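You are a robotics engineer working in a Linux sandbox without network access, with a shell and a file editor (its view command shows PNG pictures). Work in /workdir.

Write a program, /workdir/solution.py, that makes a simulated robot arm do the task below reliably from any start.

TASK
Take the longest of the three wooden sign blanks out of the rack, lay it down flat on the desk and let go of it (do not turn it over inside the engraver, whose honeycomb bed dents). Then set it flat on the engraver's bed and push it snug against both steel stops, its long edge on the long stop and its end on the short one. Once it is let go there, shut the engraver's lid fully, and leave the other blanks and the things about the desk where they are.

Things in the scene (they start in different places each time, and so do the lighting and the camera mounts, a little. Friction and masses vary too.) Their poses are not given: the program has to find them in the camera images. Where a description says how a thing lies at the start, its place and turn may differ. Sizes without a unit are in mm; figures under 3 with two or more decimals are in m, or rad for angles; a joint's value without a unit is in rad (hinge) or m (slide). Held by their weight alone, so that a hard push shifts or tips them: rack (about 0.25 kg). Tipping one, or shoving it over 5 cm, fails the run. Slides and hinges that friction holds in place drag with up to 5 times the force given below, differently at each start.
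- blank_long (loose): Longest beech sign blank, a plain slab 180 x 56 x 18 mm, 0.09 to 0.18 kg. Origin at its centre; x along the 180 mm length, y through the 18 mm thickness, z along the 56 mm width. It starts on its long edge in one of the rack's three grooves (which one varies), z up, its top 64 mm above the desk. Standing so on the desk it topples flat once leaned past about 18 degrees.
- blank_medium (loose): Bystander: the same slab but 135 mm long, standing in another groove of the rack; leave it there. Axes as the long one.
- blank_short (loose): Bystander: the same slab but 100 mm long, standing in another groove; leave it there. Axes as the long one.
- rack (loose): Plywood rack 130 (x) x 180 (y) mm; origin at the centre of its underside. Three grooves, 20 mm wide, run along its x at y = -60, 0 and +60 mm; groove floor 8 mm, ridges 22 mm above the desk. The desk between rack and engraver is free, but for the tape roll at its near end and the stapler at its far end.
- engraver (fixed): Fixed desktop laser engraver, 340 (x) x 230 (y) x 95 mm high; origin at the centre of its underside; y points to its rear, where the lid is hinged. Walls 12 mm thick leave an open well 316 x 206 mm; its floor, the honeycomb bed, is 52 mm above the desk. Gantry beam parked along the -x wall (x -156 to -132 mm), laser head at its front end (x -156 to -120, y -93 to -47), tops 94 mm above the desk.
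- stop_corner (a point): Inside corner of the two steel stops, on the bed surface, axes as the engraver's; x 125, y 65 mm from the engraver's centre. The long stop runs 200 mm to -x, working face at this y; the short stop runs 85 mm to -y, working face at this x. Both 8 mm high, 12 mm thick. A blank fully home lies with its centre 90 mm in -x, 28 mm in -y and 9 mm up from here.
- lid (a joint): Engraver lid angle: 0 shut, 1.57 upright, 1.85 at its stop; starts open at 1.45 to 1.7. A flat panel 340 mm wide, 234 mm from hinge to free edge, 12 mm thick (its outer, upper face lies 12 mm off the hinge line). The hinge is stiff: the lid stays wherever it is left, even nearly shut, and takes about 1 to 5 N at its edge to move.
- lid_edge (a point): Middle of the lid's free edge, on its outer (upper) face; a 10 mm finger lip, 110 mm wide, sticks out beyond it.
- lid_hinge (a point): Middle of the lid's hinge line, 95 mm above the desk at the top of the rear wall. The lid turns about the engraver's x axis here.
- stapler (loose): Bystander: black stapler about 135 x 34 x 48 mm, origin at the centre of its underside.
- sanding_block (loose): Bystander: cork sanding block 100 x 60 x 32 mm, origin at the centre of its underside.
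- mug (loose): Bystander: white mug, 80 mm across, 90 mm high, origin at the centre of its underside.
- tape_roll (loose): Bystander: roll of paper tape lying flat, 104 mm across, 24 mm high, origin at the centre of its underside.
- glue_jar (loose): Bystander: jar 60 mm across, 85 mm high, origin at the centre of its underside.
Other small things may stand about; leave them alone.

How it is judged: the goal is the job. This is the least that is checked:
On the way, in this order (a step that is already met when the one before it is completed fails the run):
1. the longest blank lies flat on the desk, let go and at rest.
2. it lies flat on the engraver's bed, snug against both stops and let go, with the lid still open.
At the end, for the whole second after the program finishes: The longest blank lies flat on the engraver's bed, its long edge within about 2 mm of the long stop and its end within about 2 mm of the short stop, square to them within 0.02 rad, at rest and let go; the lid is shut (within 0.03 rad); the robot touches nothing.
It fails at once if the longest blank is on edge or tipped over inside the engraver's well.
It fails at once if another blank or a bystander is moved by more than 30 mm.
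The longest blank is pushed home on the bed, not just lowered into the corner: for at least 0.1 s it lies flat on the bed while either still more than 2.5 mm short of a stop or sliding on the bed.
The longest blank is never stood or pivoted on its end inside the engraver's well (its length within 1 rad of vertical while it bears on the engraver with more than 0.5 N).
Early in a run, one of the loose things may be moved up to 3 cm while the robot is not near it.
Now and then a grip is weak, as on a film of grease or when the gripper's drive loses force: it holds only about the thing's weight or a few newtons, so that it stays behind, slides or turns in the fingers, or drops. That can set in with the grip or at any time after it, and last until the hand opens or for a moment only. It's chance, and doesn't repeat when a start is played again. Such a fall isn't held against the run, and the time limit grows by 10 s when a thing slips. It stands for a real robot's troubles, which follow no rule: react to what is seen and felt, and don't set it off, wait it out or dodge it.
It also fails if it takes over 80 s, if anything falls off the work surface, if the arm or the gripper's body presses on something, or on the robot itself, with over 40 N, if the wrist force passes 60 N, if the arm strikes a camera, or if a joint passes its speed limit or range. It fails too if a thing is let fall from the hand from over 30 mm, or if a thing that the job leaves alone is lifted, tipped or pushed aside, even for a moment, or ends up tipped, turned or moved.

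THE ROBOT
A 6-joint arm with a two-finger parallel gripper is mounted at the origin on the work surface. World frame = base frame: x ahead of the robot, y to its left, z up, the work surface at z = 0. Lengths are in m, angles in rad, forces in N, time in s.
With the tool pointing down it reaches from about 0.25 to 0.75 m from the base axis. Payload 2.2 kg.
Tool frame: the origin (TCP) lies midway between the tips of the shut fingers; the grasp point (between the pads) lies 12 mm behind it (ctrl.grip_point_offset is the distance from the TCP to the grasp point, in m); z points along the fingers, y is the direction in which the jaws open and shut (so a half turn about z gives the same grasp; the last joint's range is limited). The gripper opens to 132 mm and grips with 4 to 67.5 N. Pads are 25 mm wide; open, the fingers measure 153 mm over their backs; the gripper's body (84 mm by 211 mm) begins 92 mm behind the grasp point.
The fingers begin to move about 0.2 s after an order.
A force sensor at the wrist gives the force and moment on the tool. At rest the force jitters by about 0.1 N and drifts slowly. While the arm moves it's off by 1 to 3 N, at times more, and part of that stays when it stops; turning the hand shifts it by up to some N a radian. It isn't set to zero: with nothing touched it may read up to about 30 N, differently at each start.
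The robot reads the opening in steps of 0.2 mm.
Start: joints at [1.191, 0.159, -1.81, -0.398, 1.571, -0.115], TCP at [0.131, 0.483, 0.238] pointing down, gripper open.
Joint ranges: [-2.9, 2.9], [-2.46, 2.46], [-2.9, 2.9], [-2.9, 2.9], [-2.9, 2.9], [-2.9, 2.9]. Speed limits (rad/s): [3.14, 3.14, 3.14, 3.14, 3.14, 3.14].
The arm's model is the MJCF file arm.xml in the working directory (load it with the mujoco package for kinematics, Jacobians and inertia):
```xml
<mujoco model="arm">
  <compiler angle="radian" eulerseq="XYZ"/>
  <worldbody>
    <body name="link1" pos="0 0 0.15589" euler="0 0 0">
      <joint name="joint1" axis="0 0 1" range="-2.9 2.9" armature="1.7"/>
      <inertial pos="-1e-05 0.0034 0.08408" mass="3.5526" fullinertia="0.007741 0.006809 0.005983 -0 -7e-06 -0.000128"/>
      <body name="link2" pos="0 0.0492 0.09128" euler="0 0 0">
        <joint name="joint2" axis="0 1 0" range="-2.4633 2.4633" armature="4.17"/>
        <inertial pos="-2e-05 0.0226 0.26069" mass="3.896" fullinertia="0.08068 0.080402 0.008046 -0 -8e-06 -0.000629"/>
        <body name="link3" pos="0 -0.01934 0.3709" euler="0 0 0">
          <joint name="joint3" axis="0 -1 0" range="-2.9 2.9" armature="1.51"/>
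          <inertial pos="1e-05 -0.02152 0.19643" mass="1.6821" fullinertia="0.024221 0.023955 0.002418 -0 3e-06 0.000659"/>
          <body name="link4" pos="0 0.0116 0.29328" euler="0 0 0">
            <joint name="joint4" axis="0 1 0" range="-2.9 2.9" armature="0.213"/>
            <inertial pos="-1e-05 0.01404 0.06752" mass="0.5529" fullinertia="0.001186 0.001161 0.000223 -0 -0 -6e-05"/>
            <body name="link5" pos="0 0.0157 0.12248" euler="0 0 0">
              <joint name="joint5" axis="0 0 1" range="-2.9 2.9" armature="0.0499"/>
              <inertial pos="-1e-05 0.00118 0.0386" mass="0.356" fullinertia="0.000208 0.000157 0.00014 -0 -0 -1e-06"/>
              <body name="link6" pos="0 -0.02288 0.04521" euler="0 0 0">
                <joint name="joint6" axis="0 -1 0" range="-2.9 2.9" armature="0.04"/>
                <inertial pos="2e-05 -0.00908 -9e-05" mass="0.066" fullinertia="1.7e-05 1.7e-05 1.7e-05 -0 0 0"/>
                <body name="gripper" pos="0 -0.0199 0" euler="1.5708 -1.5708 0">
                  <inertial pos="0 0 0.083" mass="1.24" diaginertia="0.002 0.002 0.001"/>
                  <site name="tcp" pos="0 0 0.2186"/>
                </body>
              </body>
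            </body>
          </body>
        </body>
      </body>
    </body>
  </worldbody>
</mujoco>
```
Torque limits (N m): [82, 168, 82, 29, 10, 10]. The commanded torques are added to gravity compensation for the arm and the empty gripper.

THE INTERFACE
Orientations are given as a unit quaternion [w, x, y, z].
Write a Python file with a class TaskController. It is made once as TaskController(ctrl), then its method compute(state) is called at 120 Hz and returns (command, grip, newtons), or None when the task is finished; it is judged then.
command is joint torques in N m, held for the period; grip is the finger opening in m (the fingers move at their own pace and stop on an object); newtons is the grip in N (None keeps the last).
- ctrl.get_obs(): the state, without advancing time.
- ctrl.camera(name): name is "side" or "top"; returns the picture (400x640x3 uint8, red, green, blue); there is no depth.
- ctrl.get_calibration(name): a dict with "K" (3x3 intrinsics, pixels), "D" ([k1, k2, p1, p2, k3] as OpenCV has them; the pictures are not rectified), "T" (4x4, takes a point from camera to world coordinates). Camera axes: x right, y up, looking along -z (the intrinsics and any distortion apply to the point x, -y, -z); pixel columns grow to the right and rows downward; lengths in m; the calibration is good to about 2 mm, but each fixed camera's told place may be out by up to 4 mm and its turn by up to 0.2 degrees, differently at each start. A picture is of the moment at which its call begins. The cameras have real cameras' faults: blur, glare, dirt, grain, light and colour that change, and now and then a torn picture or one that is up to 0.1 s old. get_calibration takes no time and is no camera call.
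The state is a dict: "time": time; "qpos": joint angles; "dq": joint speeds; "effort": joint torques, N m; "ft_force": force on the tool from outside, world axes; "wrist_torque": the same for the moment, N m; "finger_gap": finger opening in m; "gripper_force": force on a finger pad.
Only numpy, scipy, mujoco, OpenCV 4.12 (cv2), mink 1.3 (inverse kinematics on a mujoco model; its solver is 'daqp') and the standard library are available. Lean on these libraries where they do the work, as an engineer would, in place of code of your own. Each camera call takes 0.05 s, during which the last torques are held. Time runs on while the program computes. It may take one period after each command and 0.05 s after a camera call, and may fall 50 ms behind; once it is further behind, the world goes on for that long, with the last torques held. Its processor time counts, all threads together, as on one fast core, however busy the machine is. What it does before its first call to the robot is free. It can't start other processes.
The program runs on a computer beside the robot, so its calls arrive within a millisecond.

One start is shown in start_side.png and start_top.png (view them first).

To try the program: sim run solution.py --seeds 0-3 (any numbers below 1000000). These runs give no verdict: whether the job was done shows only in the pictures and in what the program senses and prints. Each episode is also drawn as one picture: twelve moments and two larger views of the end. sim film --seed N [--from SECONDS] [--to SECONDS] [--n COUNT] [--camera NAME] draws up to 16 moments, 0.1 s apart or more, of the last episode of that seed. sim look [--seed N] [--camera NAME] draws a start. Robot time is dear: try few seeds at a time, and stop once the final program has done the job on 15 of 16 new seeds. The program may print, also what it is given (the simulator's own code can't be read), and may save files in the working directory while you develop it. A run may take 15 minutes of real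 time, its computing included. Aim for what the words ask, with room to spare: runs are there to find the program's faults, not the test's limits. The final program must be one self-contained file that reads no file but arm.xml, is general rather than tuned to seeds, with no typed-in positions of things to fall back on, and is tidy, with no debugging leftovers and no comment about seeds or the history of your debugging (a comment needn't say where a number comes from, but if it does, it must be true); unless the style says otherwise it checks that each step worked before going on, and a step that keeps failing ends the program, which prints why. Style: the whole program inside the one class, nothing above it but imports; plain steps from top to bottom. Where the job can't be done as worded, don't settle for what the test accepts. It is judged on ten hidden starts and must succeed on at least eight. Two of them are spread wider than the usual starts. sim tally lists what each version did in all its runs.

View /workdir/start_side.png

View /workdir/start_top.png

```bash
cd /workdir; ls -la; cat arm.xml; sim --help; nproc; python3 -V
```

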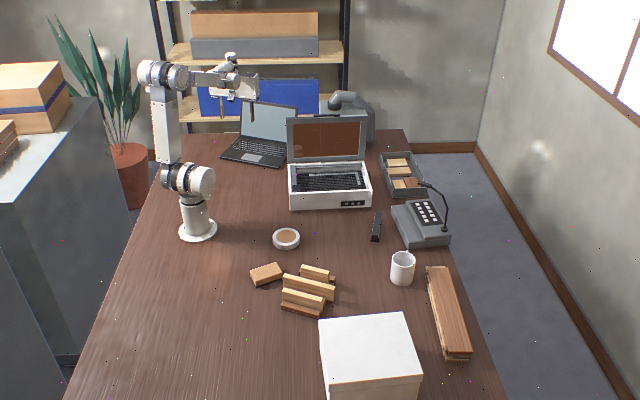

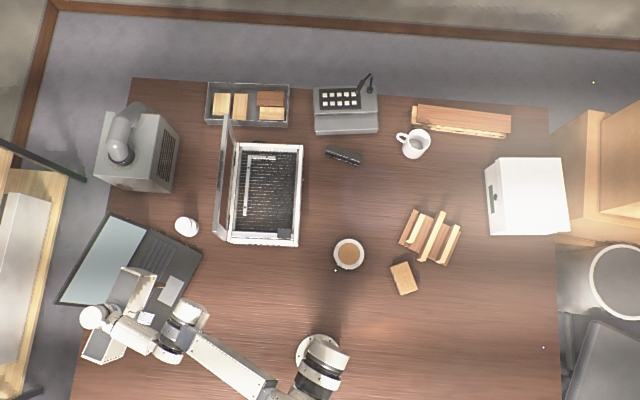

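```text
total 696
drwxr-xr-x  3 agent agent   4096 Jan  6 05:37 .
drwxr-xr-x 23 root  root    4096 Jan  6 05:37 ..
-rw-r--r--  1 agent agent   2059 Jan  1  1970 arm.xml
drwxr-xr-x  2 agent agent   4096 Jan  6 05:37 pics
-rw-r--r--  1 agent agent 348628 Jan  1  1970 start_side.png
-rw-r--r--  1 agent agent 340356 Jan  1  1970 start_top.png
<mujoco model="arm">
  <compiler angle="radian" eulerseq="XYZ"/>
  <worldbody>
    <body name="link1" pos="0 0 0.15589" euler="0 0 0">
      <joint name="joint1" axis="0 0 1" range="-2.9 2.9" armature="1.7"/>
      <inertial pos="-1e-05 0.0034 0.08408" mass="3.5526" fullinertia="0.007741 0.006809 0.005983 -0 -7e-06 -0.000128"/>
      <body name="link2" pos="0 0.0492 0.09128" euler="0 0 0">
        <joint name="joint2" axis="0 1 0" range="-2.4633 2.4633" armature="4.17"/>
        <inertial pos="-2e-05 0.0226 0.26069" mass="3.896" fullinertia="0.08068 0.080402 0.008046 -0 -8e-06 -0.000629"/>
        <body name="link3" pos="0 -0.01934 0.3709" euler="0 0 0">
          <joint name="joint3" axis="0 -1 0" range="-2.9 2.9" armature="1.51"/>
          <inertial pos="1e-05 -0.02152 0.19643" mass="1.6821" fullinertia="0.024221 0.023955 0.002418 -0 3e-06 0.000659"/>
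          <body name="link4" pos="0 0.0116 0.29328" euler="0 0 0">
            <joint name="joint4" axis="0 1 0" range="-2.9 2.9" armature="0.213"/>
            <inertial pos="-1e-05 0.01404 0.06752" mass="0.5529" fullinertia="0.001186 0.001161 0.000223 -0 -0 -6e-05"/>
            <body name="link5" pos="0 0.0157 0.12248" euler="0 0 0">
              <joint name="joint5" axis="0 0 1" range="-2.9 2.9" armature="0.0499"/>
              <inertial pos="-1e-05 0.00118 0.0386" mass="0.356" fullinertia="0.000208 0.000157 0.00014 -0 -0 -1e-06"/>
              <body name="link6" pos="0 -0.02288 0.04521" euler="0 0 0">
                <joint name="joint6" axis="0 -1 0" range="-2.9 2.9" armature="0.04"/>
                <inertial pos="2e-05 -0.00908 -9e-05" mass="0.066" fullinertia="1.7e-05 1.7e-05 1.7e-05 -0 0 0"/>
                <body name="gripper" pos="0 -0.0199 0" euler="1.5708 -1.5708 0">
                  <inertial pos="0 0 0.083" mass="1.24" diaginertia="0.002 0.002 0.001"/>
                  <site name="tcp" pos="0 0 0.2186"/>
                </body>
              </body>
            </body>
          </body>
        </body>
      </body>
    </body>
  </worldbody>
</mujoco>usage: sim [-h] {run,look,film,tally} ...

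positional arguments:
  {run,look,film,tally}

options:
  -h, --help            show this help message and exit
4
Python 3.13.15
```

```bash
cd /workdir; for c in run look film tally; do sim $c --help; done; ls pics; python3 -c "import matplotlib" ; pip list 2>/dev/null
```

```bash
cd /workdir; python3 -c "
import cv2
a=cv2.imread('start_top.png');b=cv2.imread('start_side.png')
cv2.imwrite('/tmp/a.png',cv2.resize(a[90:310,190:490],None,fx=4,fy=4,interpolation=cv2.INTER_CUBIC))
cv2.imwrite('/tmp/b.png',cv2.resize(b[100:330,220:460],None,fx=4.5,fy=4.5,interpolation=cv2.INTER_CUBIC))
"
```

View /tmp/a.png

View /tmp/b.png

```text
usage: sim run [-h] [--seeds SEEDS] [--film] program

positional arguments:
  program

options:
  -h, --help     show this help message and exit
  --seeds SEEDS
  --film
usage: sim look [-h] [--seed SEED] [--camera CAMERA]

options:
  -h, --help       show this help message and exit
  --seed SEED
  --camera CAMERA
usage: sim film [-h] [--seed SEED] [--from START] [--to STOP] [--n N]
                [--camera CAMERA]

options:
  -h, --help       show this help message and exit
  --seed SEED
  --from START
  --to STOP
  --n N
  --camera CAMERA
usage: sim tally [-h] [program]

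positional arguments:
  program

options:
  -h, --help  show this help message and exit
Traceback (most recent call last):
  File "<string>", line 1, in <module>
    import matplotlib
ModuleNotFoundError: No module named 'matplotlib'
```

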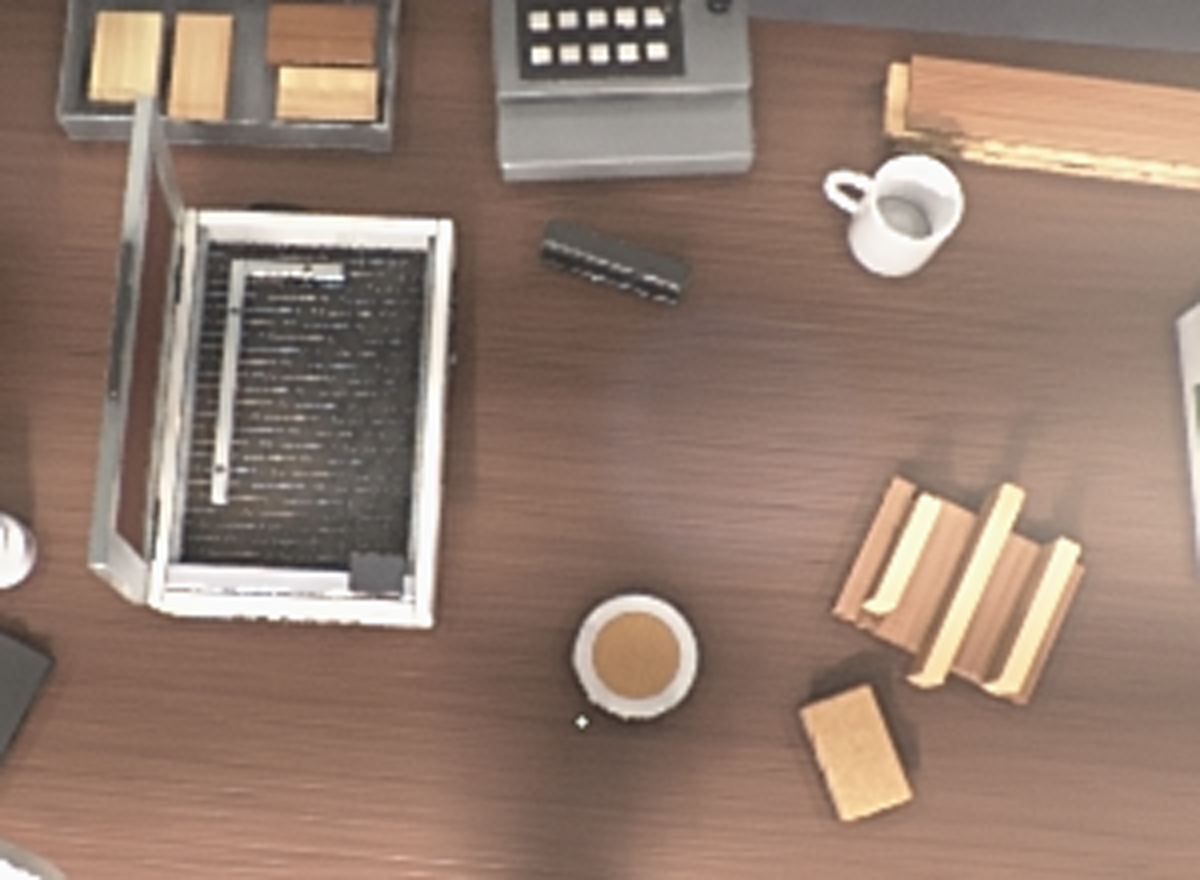

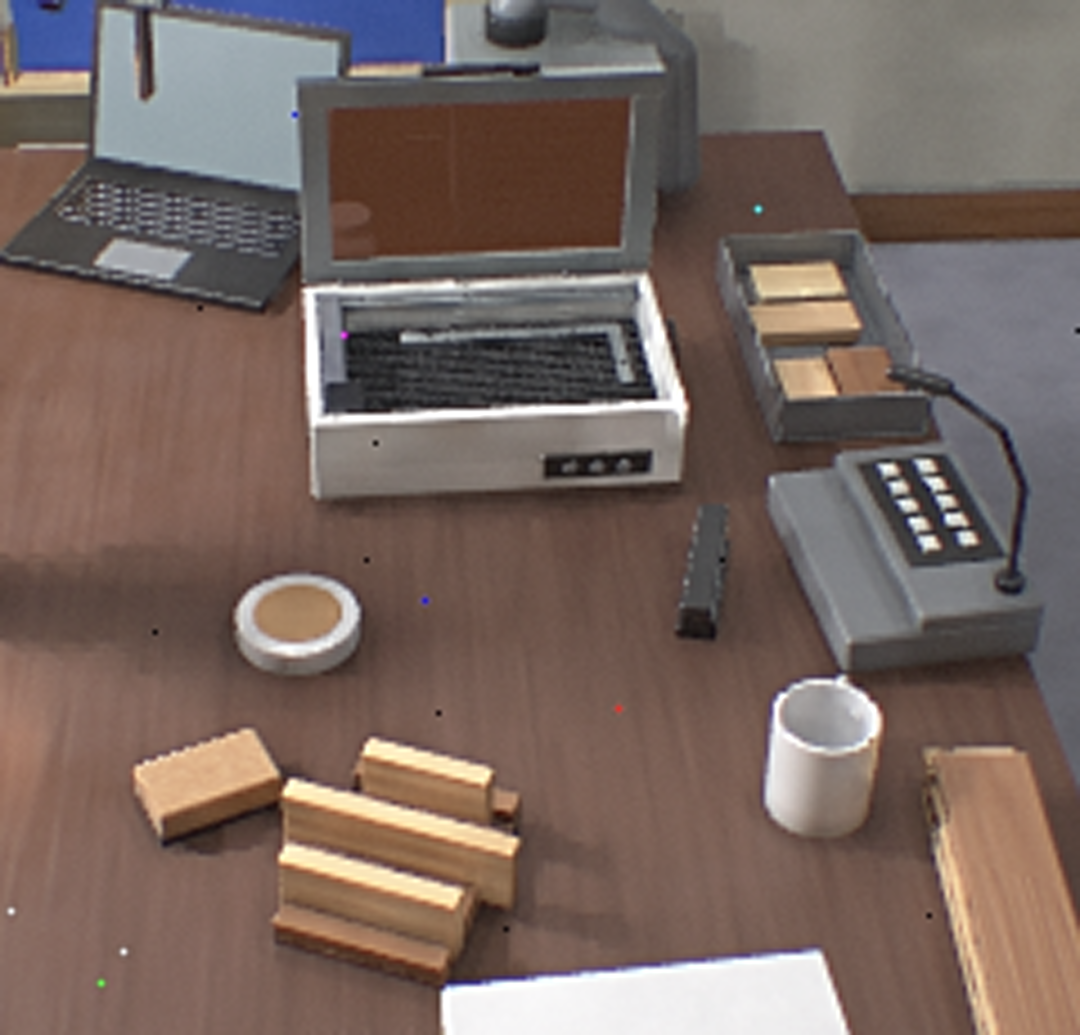

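```bash
cd /workdir; mkdir -p data dev; cat > dev/grab.py <<'E'
import numpy as np, pickle, time, os
class TaskController:
    def __init__(s, ctrl):
        s.c=ctrl
    def compute(s, st):
        d={'st':st}
        for n in ('top','side'):
            d[n+'_cal']=s.c.get_calibration(n)
            d[n]=[s.c.camera(n) for _ in range(3)]
        d['st2']=s.c.get_obs()
        k=len(os.listdir('/workdir/data'))
        pickle.dump(d,open('/workdir/data/g%d.pkl'%time.time_ns(),'wb'))
        print(st, d['top_cal'], d['side_cal'], [a for a in dir(s.c) if a[0]!='_'], s.c.grip_point_offset)
        return None
E
time sim run dev/grab.py --seeds 0-1; ls data pics
```

```text
seed 0: ran (1.6 s)
  peaks (forces smoothed over 0.04 s; joint_speed as a share of its limit): {'wrist_N': 0.19, 'joint_speed': 0.0}
  printed:
    {'time': 0.0, 'qpos': array([ 1.19138836,  0.15944431, -1.81059964, -0.39706376,  1.57080105,
           -0.11463377]), 'dq': array([ 2.94957552e-04, -1.70296165e-04, -5.94995342e-04, -2.45913274e-04,
           -4.92488430e-04, -1.88573881e-05]), 'effort': array([ 3.79802688e-02, -1.55231197e+01,  1.17713803e+01, -3.06224509e+00,
           -1.01496593e-02,  1.87197114e-02]), 'ft_force': array([ 2.37912295,  4.41754658, -7.38949456]), 'wrist_torque': array([ 0.11430121, -0.14305908, -0.04795137]), 'gripper_force': 0.0, 'finger_gap': 0.132345} {'K': array([[393.61,   0.  , 317.26],
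           [  0.  , 393.09, 201.02],
           [  0.  ,   0.  ,   1.  ]]), 'D': array([-0.04968,  0.05976, -0.0006 ,  0.00123, -0.02101]), 'T': array([[-0.02285902,  0.97634927, -0.21498735,  0.22461077],
           [-0.99973644, -0.02278141,  0.00283915,  0.02426148],
           [-0.00212572,  0.21499559,  0.97661271,  1.36249104],
           [ 0.        ,  0.        ,  0.        ,  1.        ]])} {'K': array([[489.59,   0.  , 316.41],
           [  0.  , 489.59, 177.19],
           [  0.  ,   0.  ,   1.  ]]), 'D': array([0., 0., 0., 0., 0.]), 'T': array([[ 0.99922123,  0.01385214, -0.0369467 ,  0.41480875],
           [-0.03838726,  0.55792659, -0.82900202, -1.50537936],
           [ 0.0091301 ,  0.82977469,  0.55802383,  1.23073583],
           [ 0.        ,  0.        ,  0.        ,  1.        ]])} ['IKError', 'camera', 'get_calibration', 'get_obs', 'grip_point_offset'] 0.0115
seed 1: ran (1.6 s)
  peaks (forces smoothed over 0.04 s; joint_speed as a share of its limit): {'wrist_N': 0.19, 'joint_speed': 0.0}
  printed:
    {'time': 0.0, 'qpos': array([ 1.19140407,  0.1594587 , -1.81062155, -0.39707939,  1.57080549,
           -0.11459223]), 'dq': array([-1.10281814e-04,  1.15369326e-04, -5.08564771e-04, -2.64105708e-05,
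            6.35166231e-04,  4.92461629e-04]), 'effort': array([  0.04809519, -15.5842846 ,  11.79446606,  -3.0553181 ,
             0.04139373,   0.0434985 ]), 'ft_force': array([ 0.61498792, -4.32198001, -1.90846531]), 'wrist_torque': array([-0.04201204,  0.01847828, -0.04397964]), 'gripper_force': 0.0, 'finger_gap': 0.132345} {'K': array([[393.61,   0.  , 317.26],
           [  0.  , 393.09, 201.02],
           [  0.  ,   0.  ,   1.  ]]), 'D': array([-0.04968,  0.05976, -0.0006 ,  0.00123, -0.02101]), 'T': array([[-3.87890756e-02,  9.74239656e-01, -2.22154227e-01,
             2.09578305e-01],
           [-9.99211828e-01, -3.96934255e-02,  3.94293298e-04,
             3.40790614e-02],
           [-8.43392610e-03,  2.21994426e-01,  9.75011458e-01,
             1.38513842e+00],
           [ 0.00000000e+00,  0.00000000e+00,  0.00000000e+00,
             1.00000000e+00]])} {'K': array([[489.59,   0.  , 316.41],
           [  0.  , 489.59, 177.19],
           [  0.  ,   0.  ,   1.  ]]), 'D': array([0., 0., 0., 0., 0.]), 'T': array([[ 0.99800614,  0.05188767, -0.03593614,  0.41431965],
           [-0.05895885,  0.56316632, -0.82423756, -1.49084255],
           [-0.02252974,  0.8247129 ,  0.56510268,  1.24491383],
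           [ 0.        ,  0.        ,  0.        ,  1.        ]])} ['IKError', 'camera', 'get_calibration', 'get_obs', 'grip_point_offset'] 0.0115
2 run
data:
g1799213892156702406.pkl
g1799213892236023813.pkl

pics:

real	0m2.989s
user	0m0.025s
sys	0m0.000s
```

```bash
cd /workdir; sim run dev/grab.py --seeds 2-23 >/dev/null; ls data pics | head -40; cat > dev/common.py <<'E'
import numpy as np, cv2, pickle, glob
def load(): return [pickle.load(open(f,'rb')) for f in sorted(glob.glob('/workdir/data/g*.pkl'))]
def proj(cal,P):
    P=np.asarray(P,float);sh=P.shape[:-1]
    T=cal['T'];c=(P.reshape(-1,3)-T[:3,3])@T[:3,:3]*[1,-1,-1]
    return cv2.projectPoints(c,np.zeros(3),np.zeros(3),cal['K'],cal['D'])[0].reshape(sh+(2,))
def rect(cal,img,z,x0=0.1,x1=0.9,y0=-0.6,y1=0.6,res=0.002):
    X,Y=np.meshgrid(np.arange(x0,x1,res),np.arange(y1,y0,-res))
    uv=proj(cal,np.stack([X,Y,X*0+z],-1)).astype(np.float32)
    return cv2.remap(img,uv,None,cv2.INTER_CUBIC)
E
cd dev; python3 -c "
from common import *
D=load()
R=[rect(d['top_cal'],d['top'][0],0.06,res=0.0025)[...,::-1] for d in D]
for k in range(2):
  cv2.imwrite('/tmp/m%d.png'%k,np.vstack([np.hstack(R[k*12+i*6:k*12+i*6+6]) for i in range(2)]))
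R=[d['side'][0][60:380,150:500,::-1] for d in D]
cv2.imwrite('/tmp/s.png',np.vstack([np.hstack(R[i*6:i*6+6]) for i in range(4)]))
"
```

View /tmp/m0.png

View /tmp/m1.png

View /tmp/s.png

```text
data:
g1799213892156702406.pkl
g1799213892236023813.pkl
g1799213906090251012.pkl
g1799213906156806490.pkl
g1799213906175140243.pkl
g1799213906192892846.pkl
g1799213909827895156.pkl
g1799213909890397060.pkl
g1799213909994019204.pkl
g1799213910034350323.pkl
g1799213913658398365.pkl
g1799213913699805565.pkl
g1799213913732929699.pkl
g1799213913887677909.pkl
g1799213917264435935.pkl
g1799213917343623971.pkl
g1799213917348627915.pkl
g1799213917606854049.pkl
g1799213920914737685.pkl
g1799213920925334443.pkl
g1799213921261488313.pkl
g1799213921272238101.pkl
g1799213923619243460.pkl
g1799213923782740707.pkl

pics:
```

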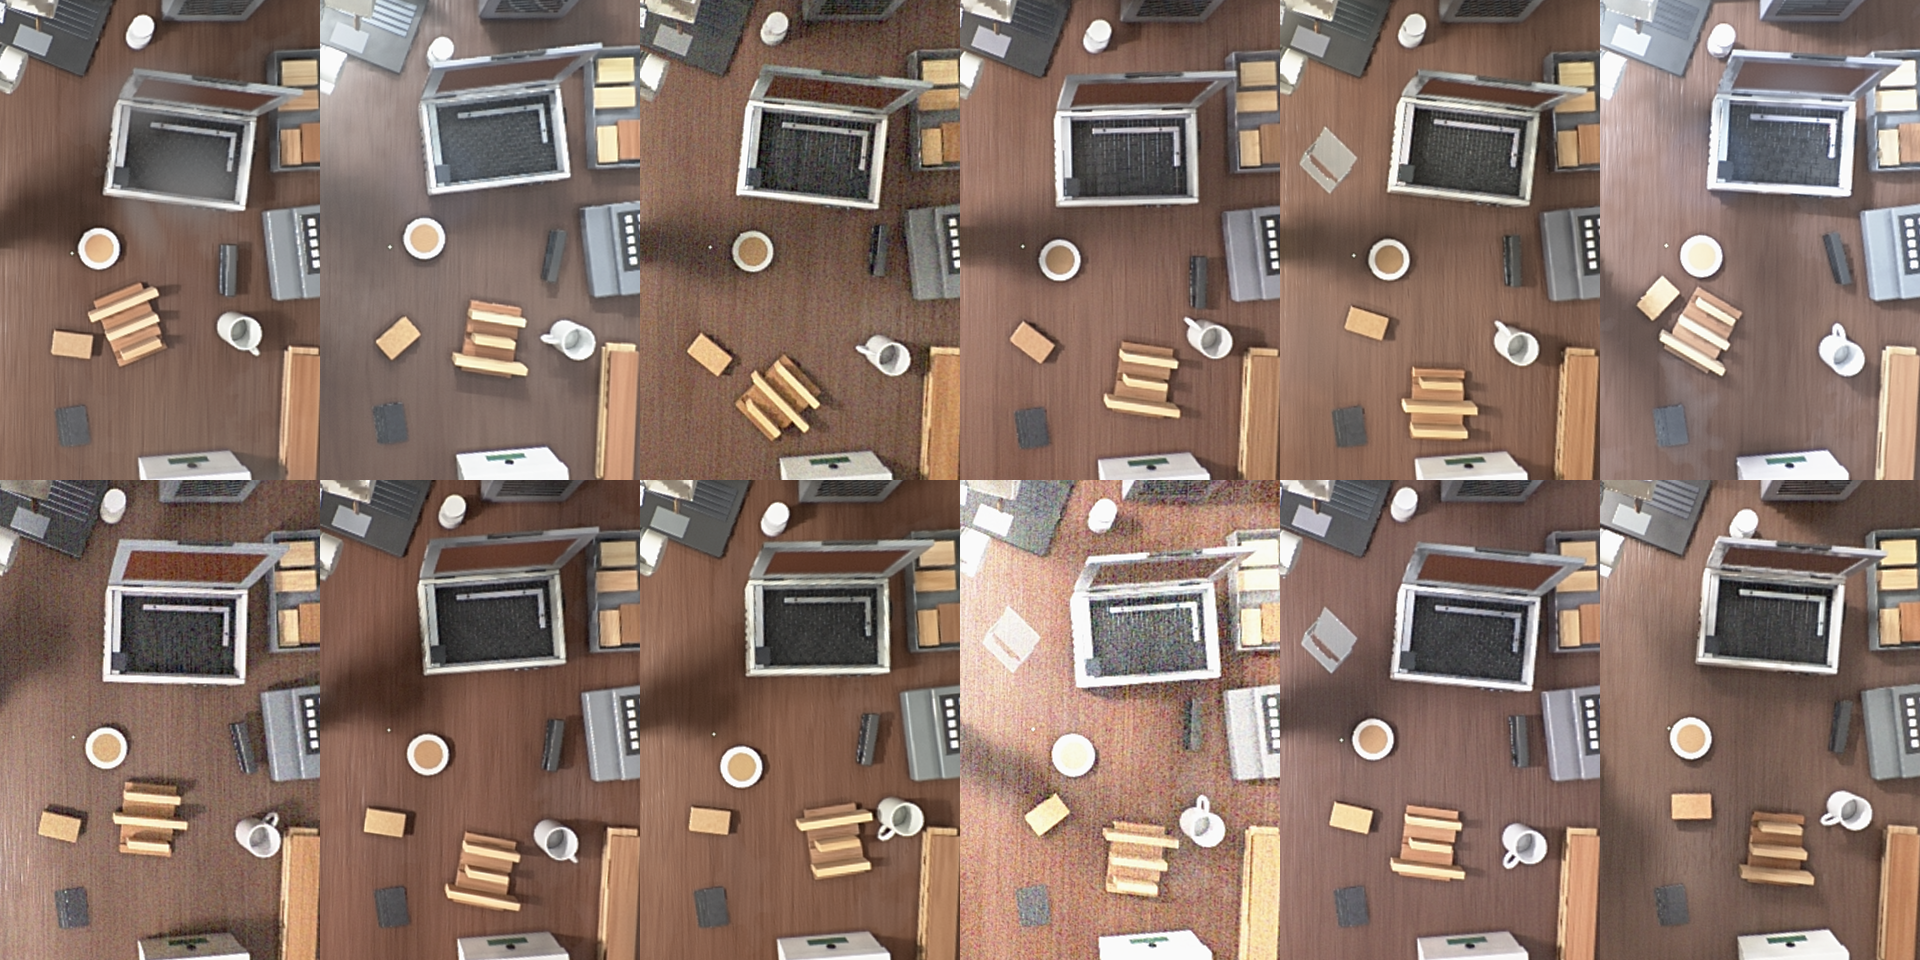

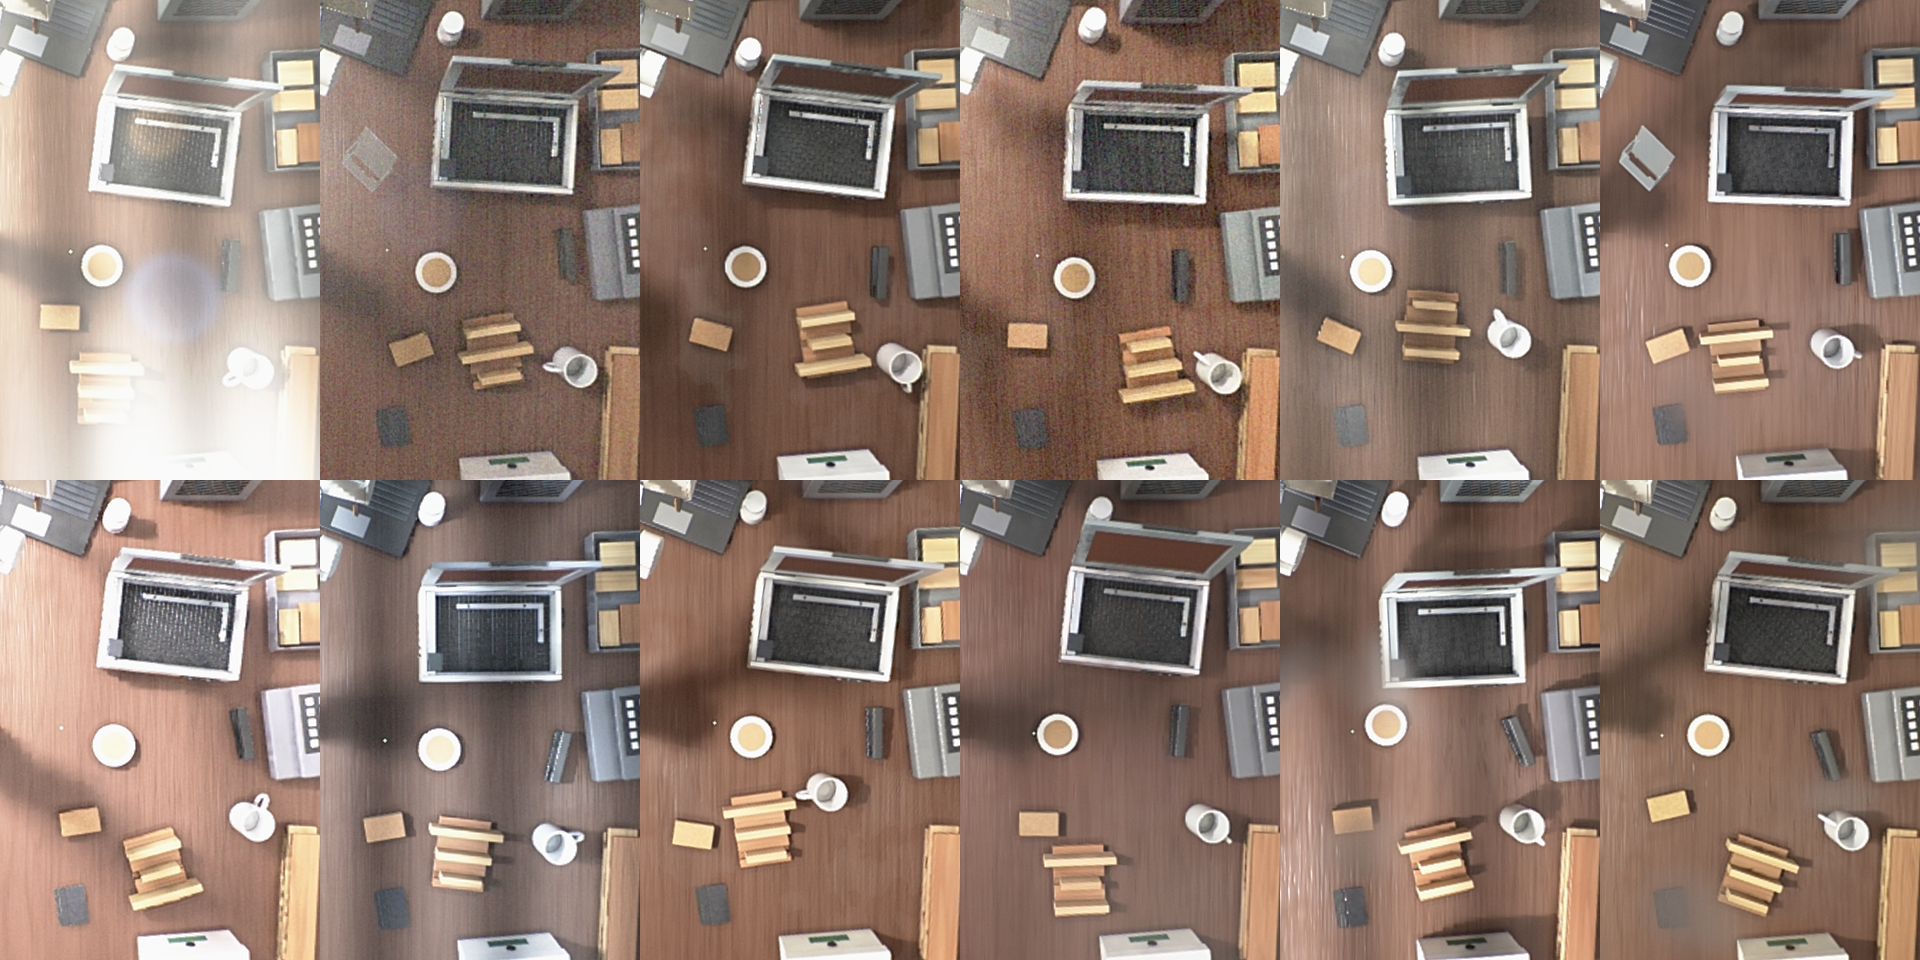

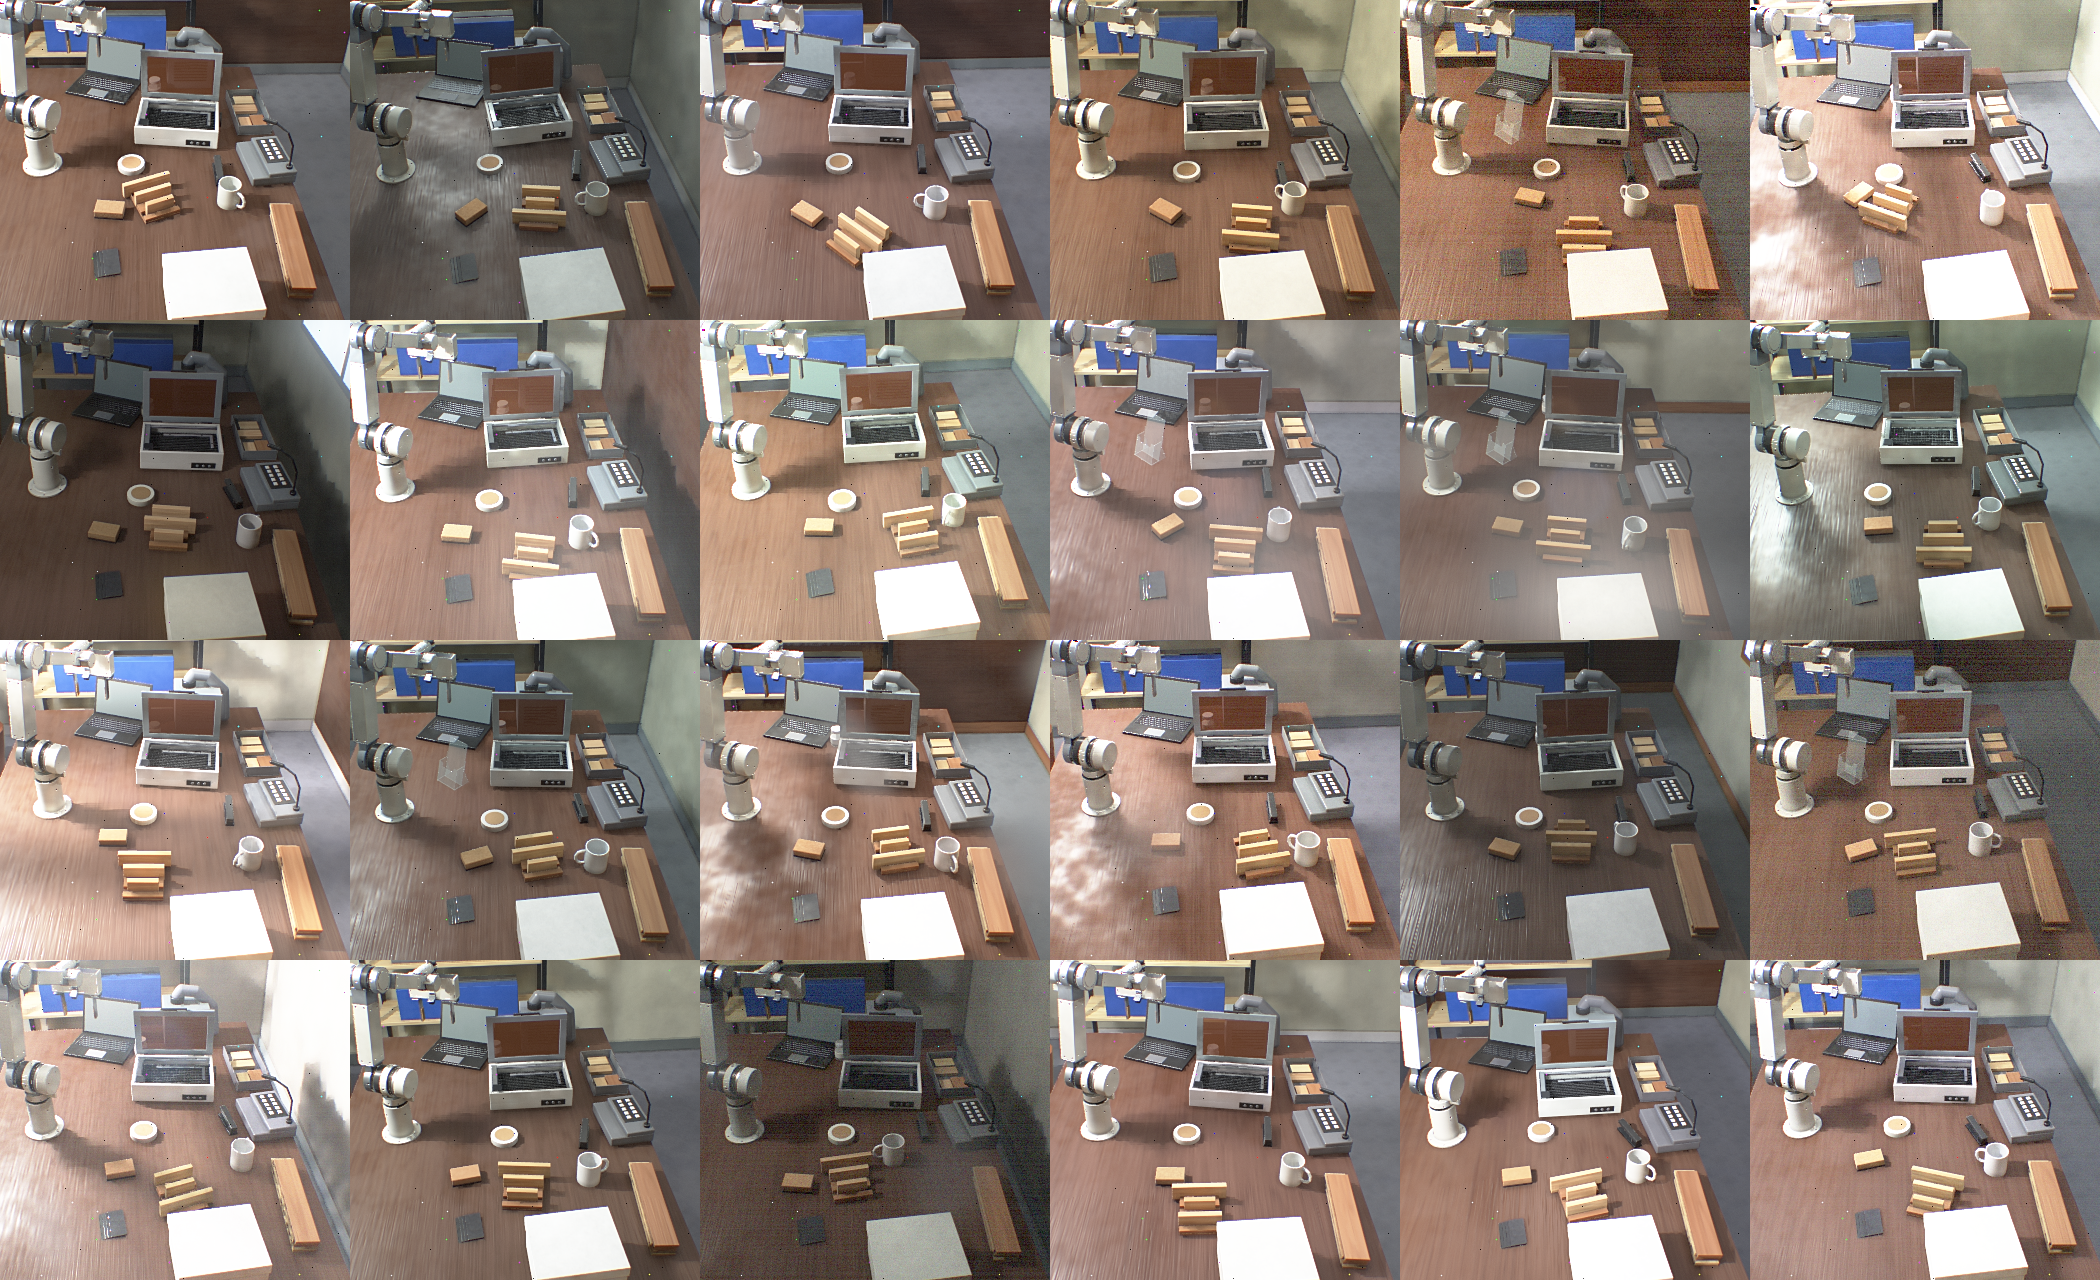

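```bash
cd /workdir; sim run dev/grab.py --seeds 24-59 >/dev/null; cd dev; python3 -c "
from common import *
D=load()
out=[]
for i in (1,2,5,9,12,20):
  d=D[i]
  out.append(np.vstack([rect(d[c+'_cal'],np.median(d[c],0).astype(np.uint8),0.064,0.3,0.65,-0.5,-0.08,res=0.001)[...,::-1] for c in ('top','side')]))
cv2.imwrite('/tmp/m0.png',np.hstack(out))
out=[]
for i in (1,9,12,20):
  d=D[i]
  out.append(np.vstack([rect(d[c+'_cal'],np.median(d[c],0).astype(np.uint8),0.06,0.3,0.8,0.0,0.5,res=0.001)[...,::-1] for c in ('top','side')]))
cv2.imwrite('/tmp/m1.png',np.hstack(out))
R=[rect(d['top_cal'],d['top'][0],0.06,res=0.004)[...,::-1] for d in D[24:]]
cv2.imwrite('/tmp/m2.png',np.vstack([np.hstack(R[i*9:i*9+9]) for i in range(4)]))
"
```

View /tmp/m0.png

View /tmp/m1.png

View /tmp/m2.png

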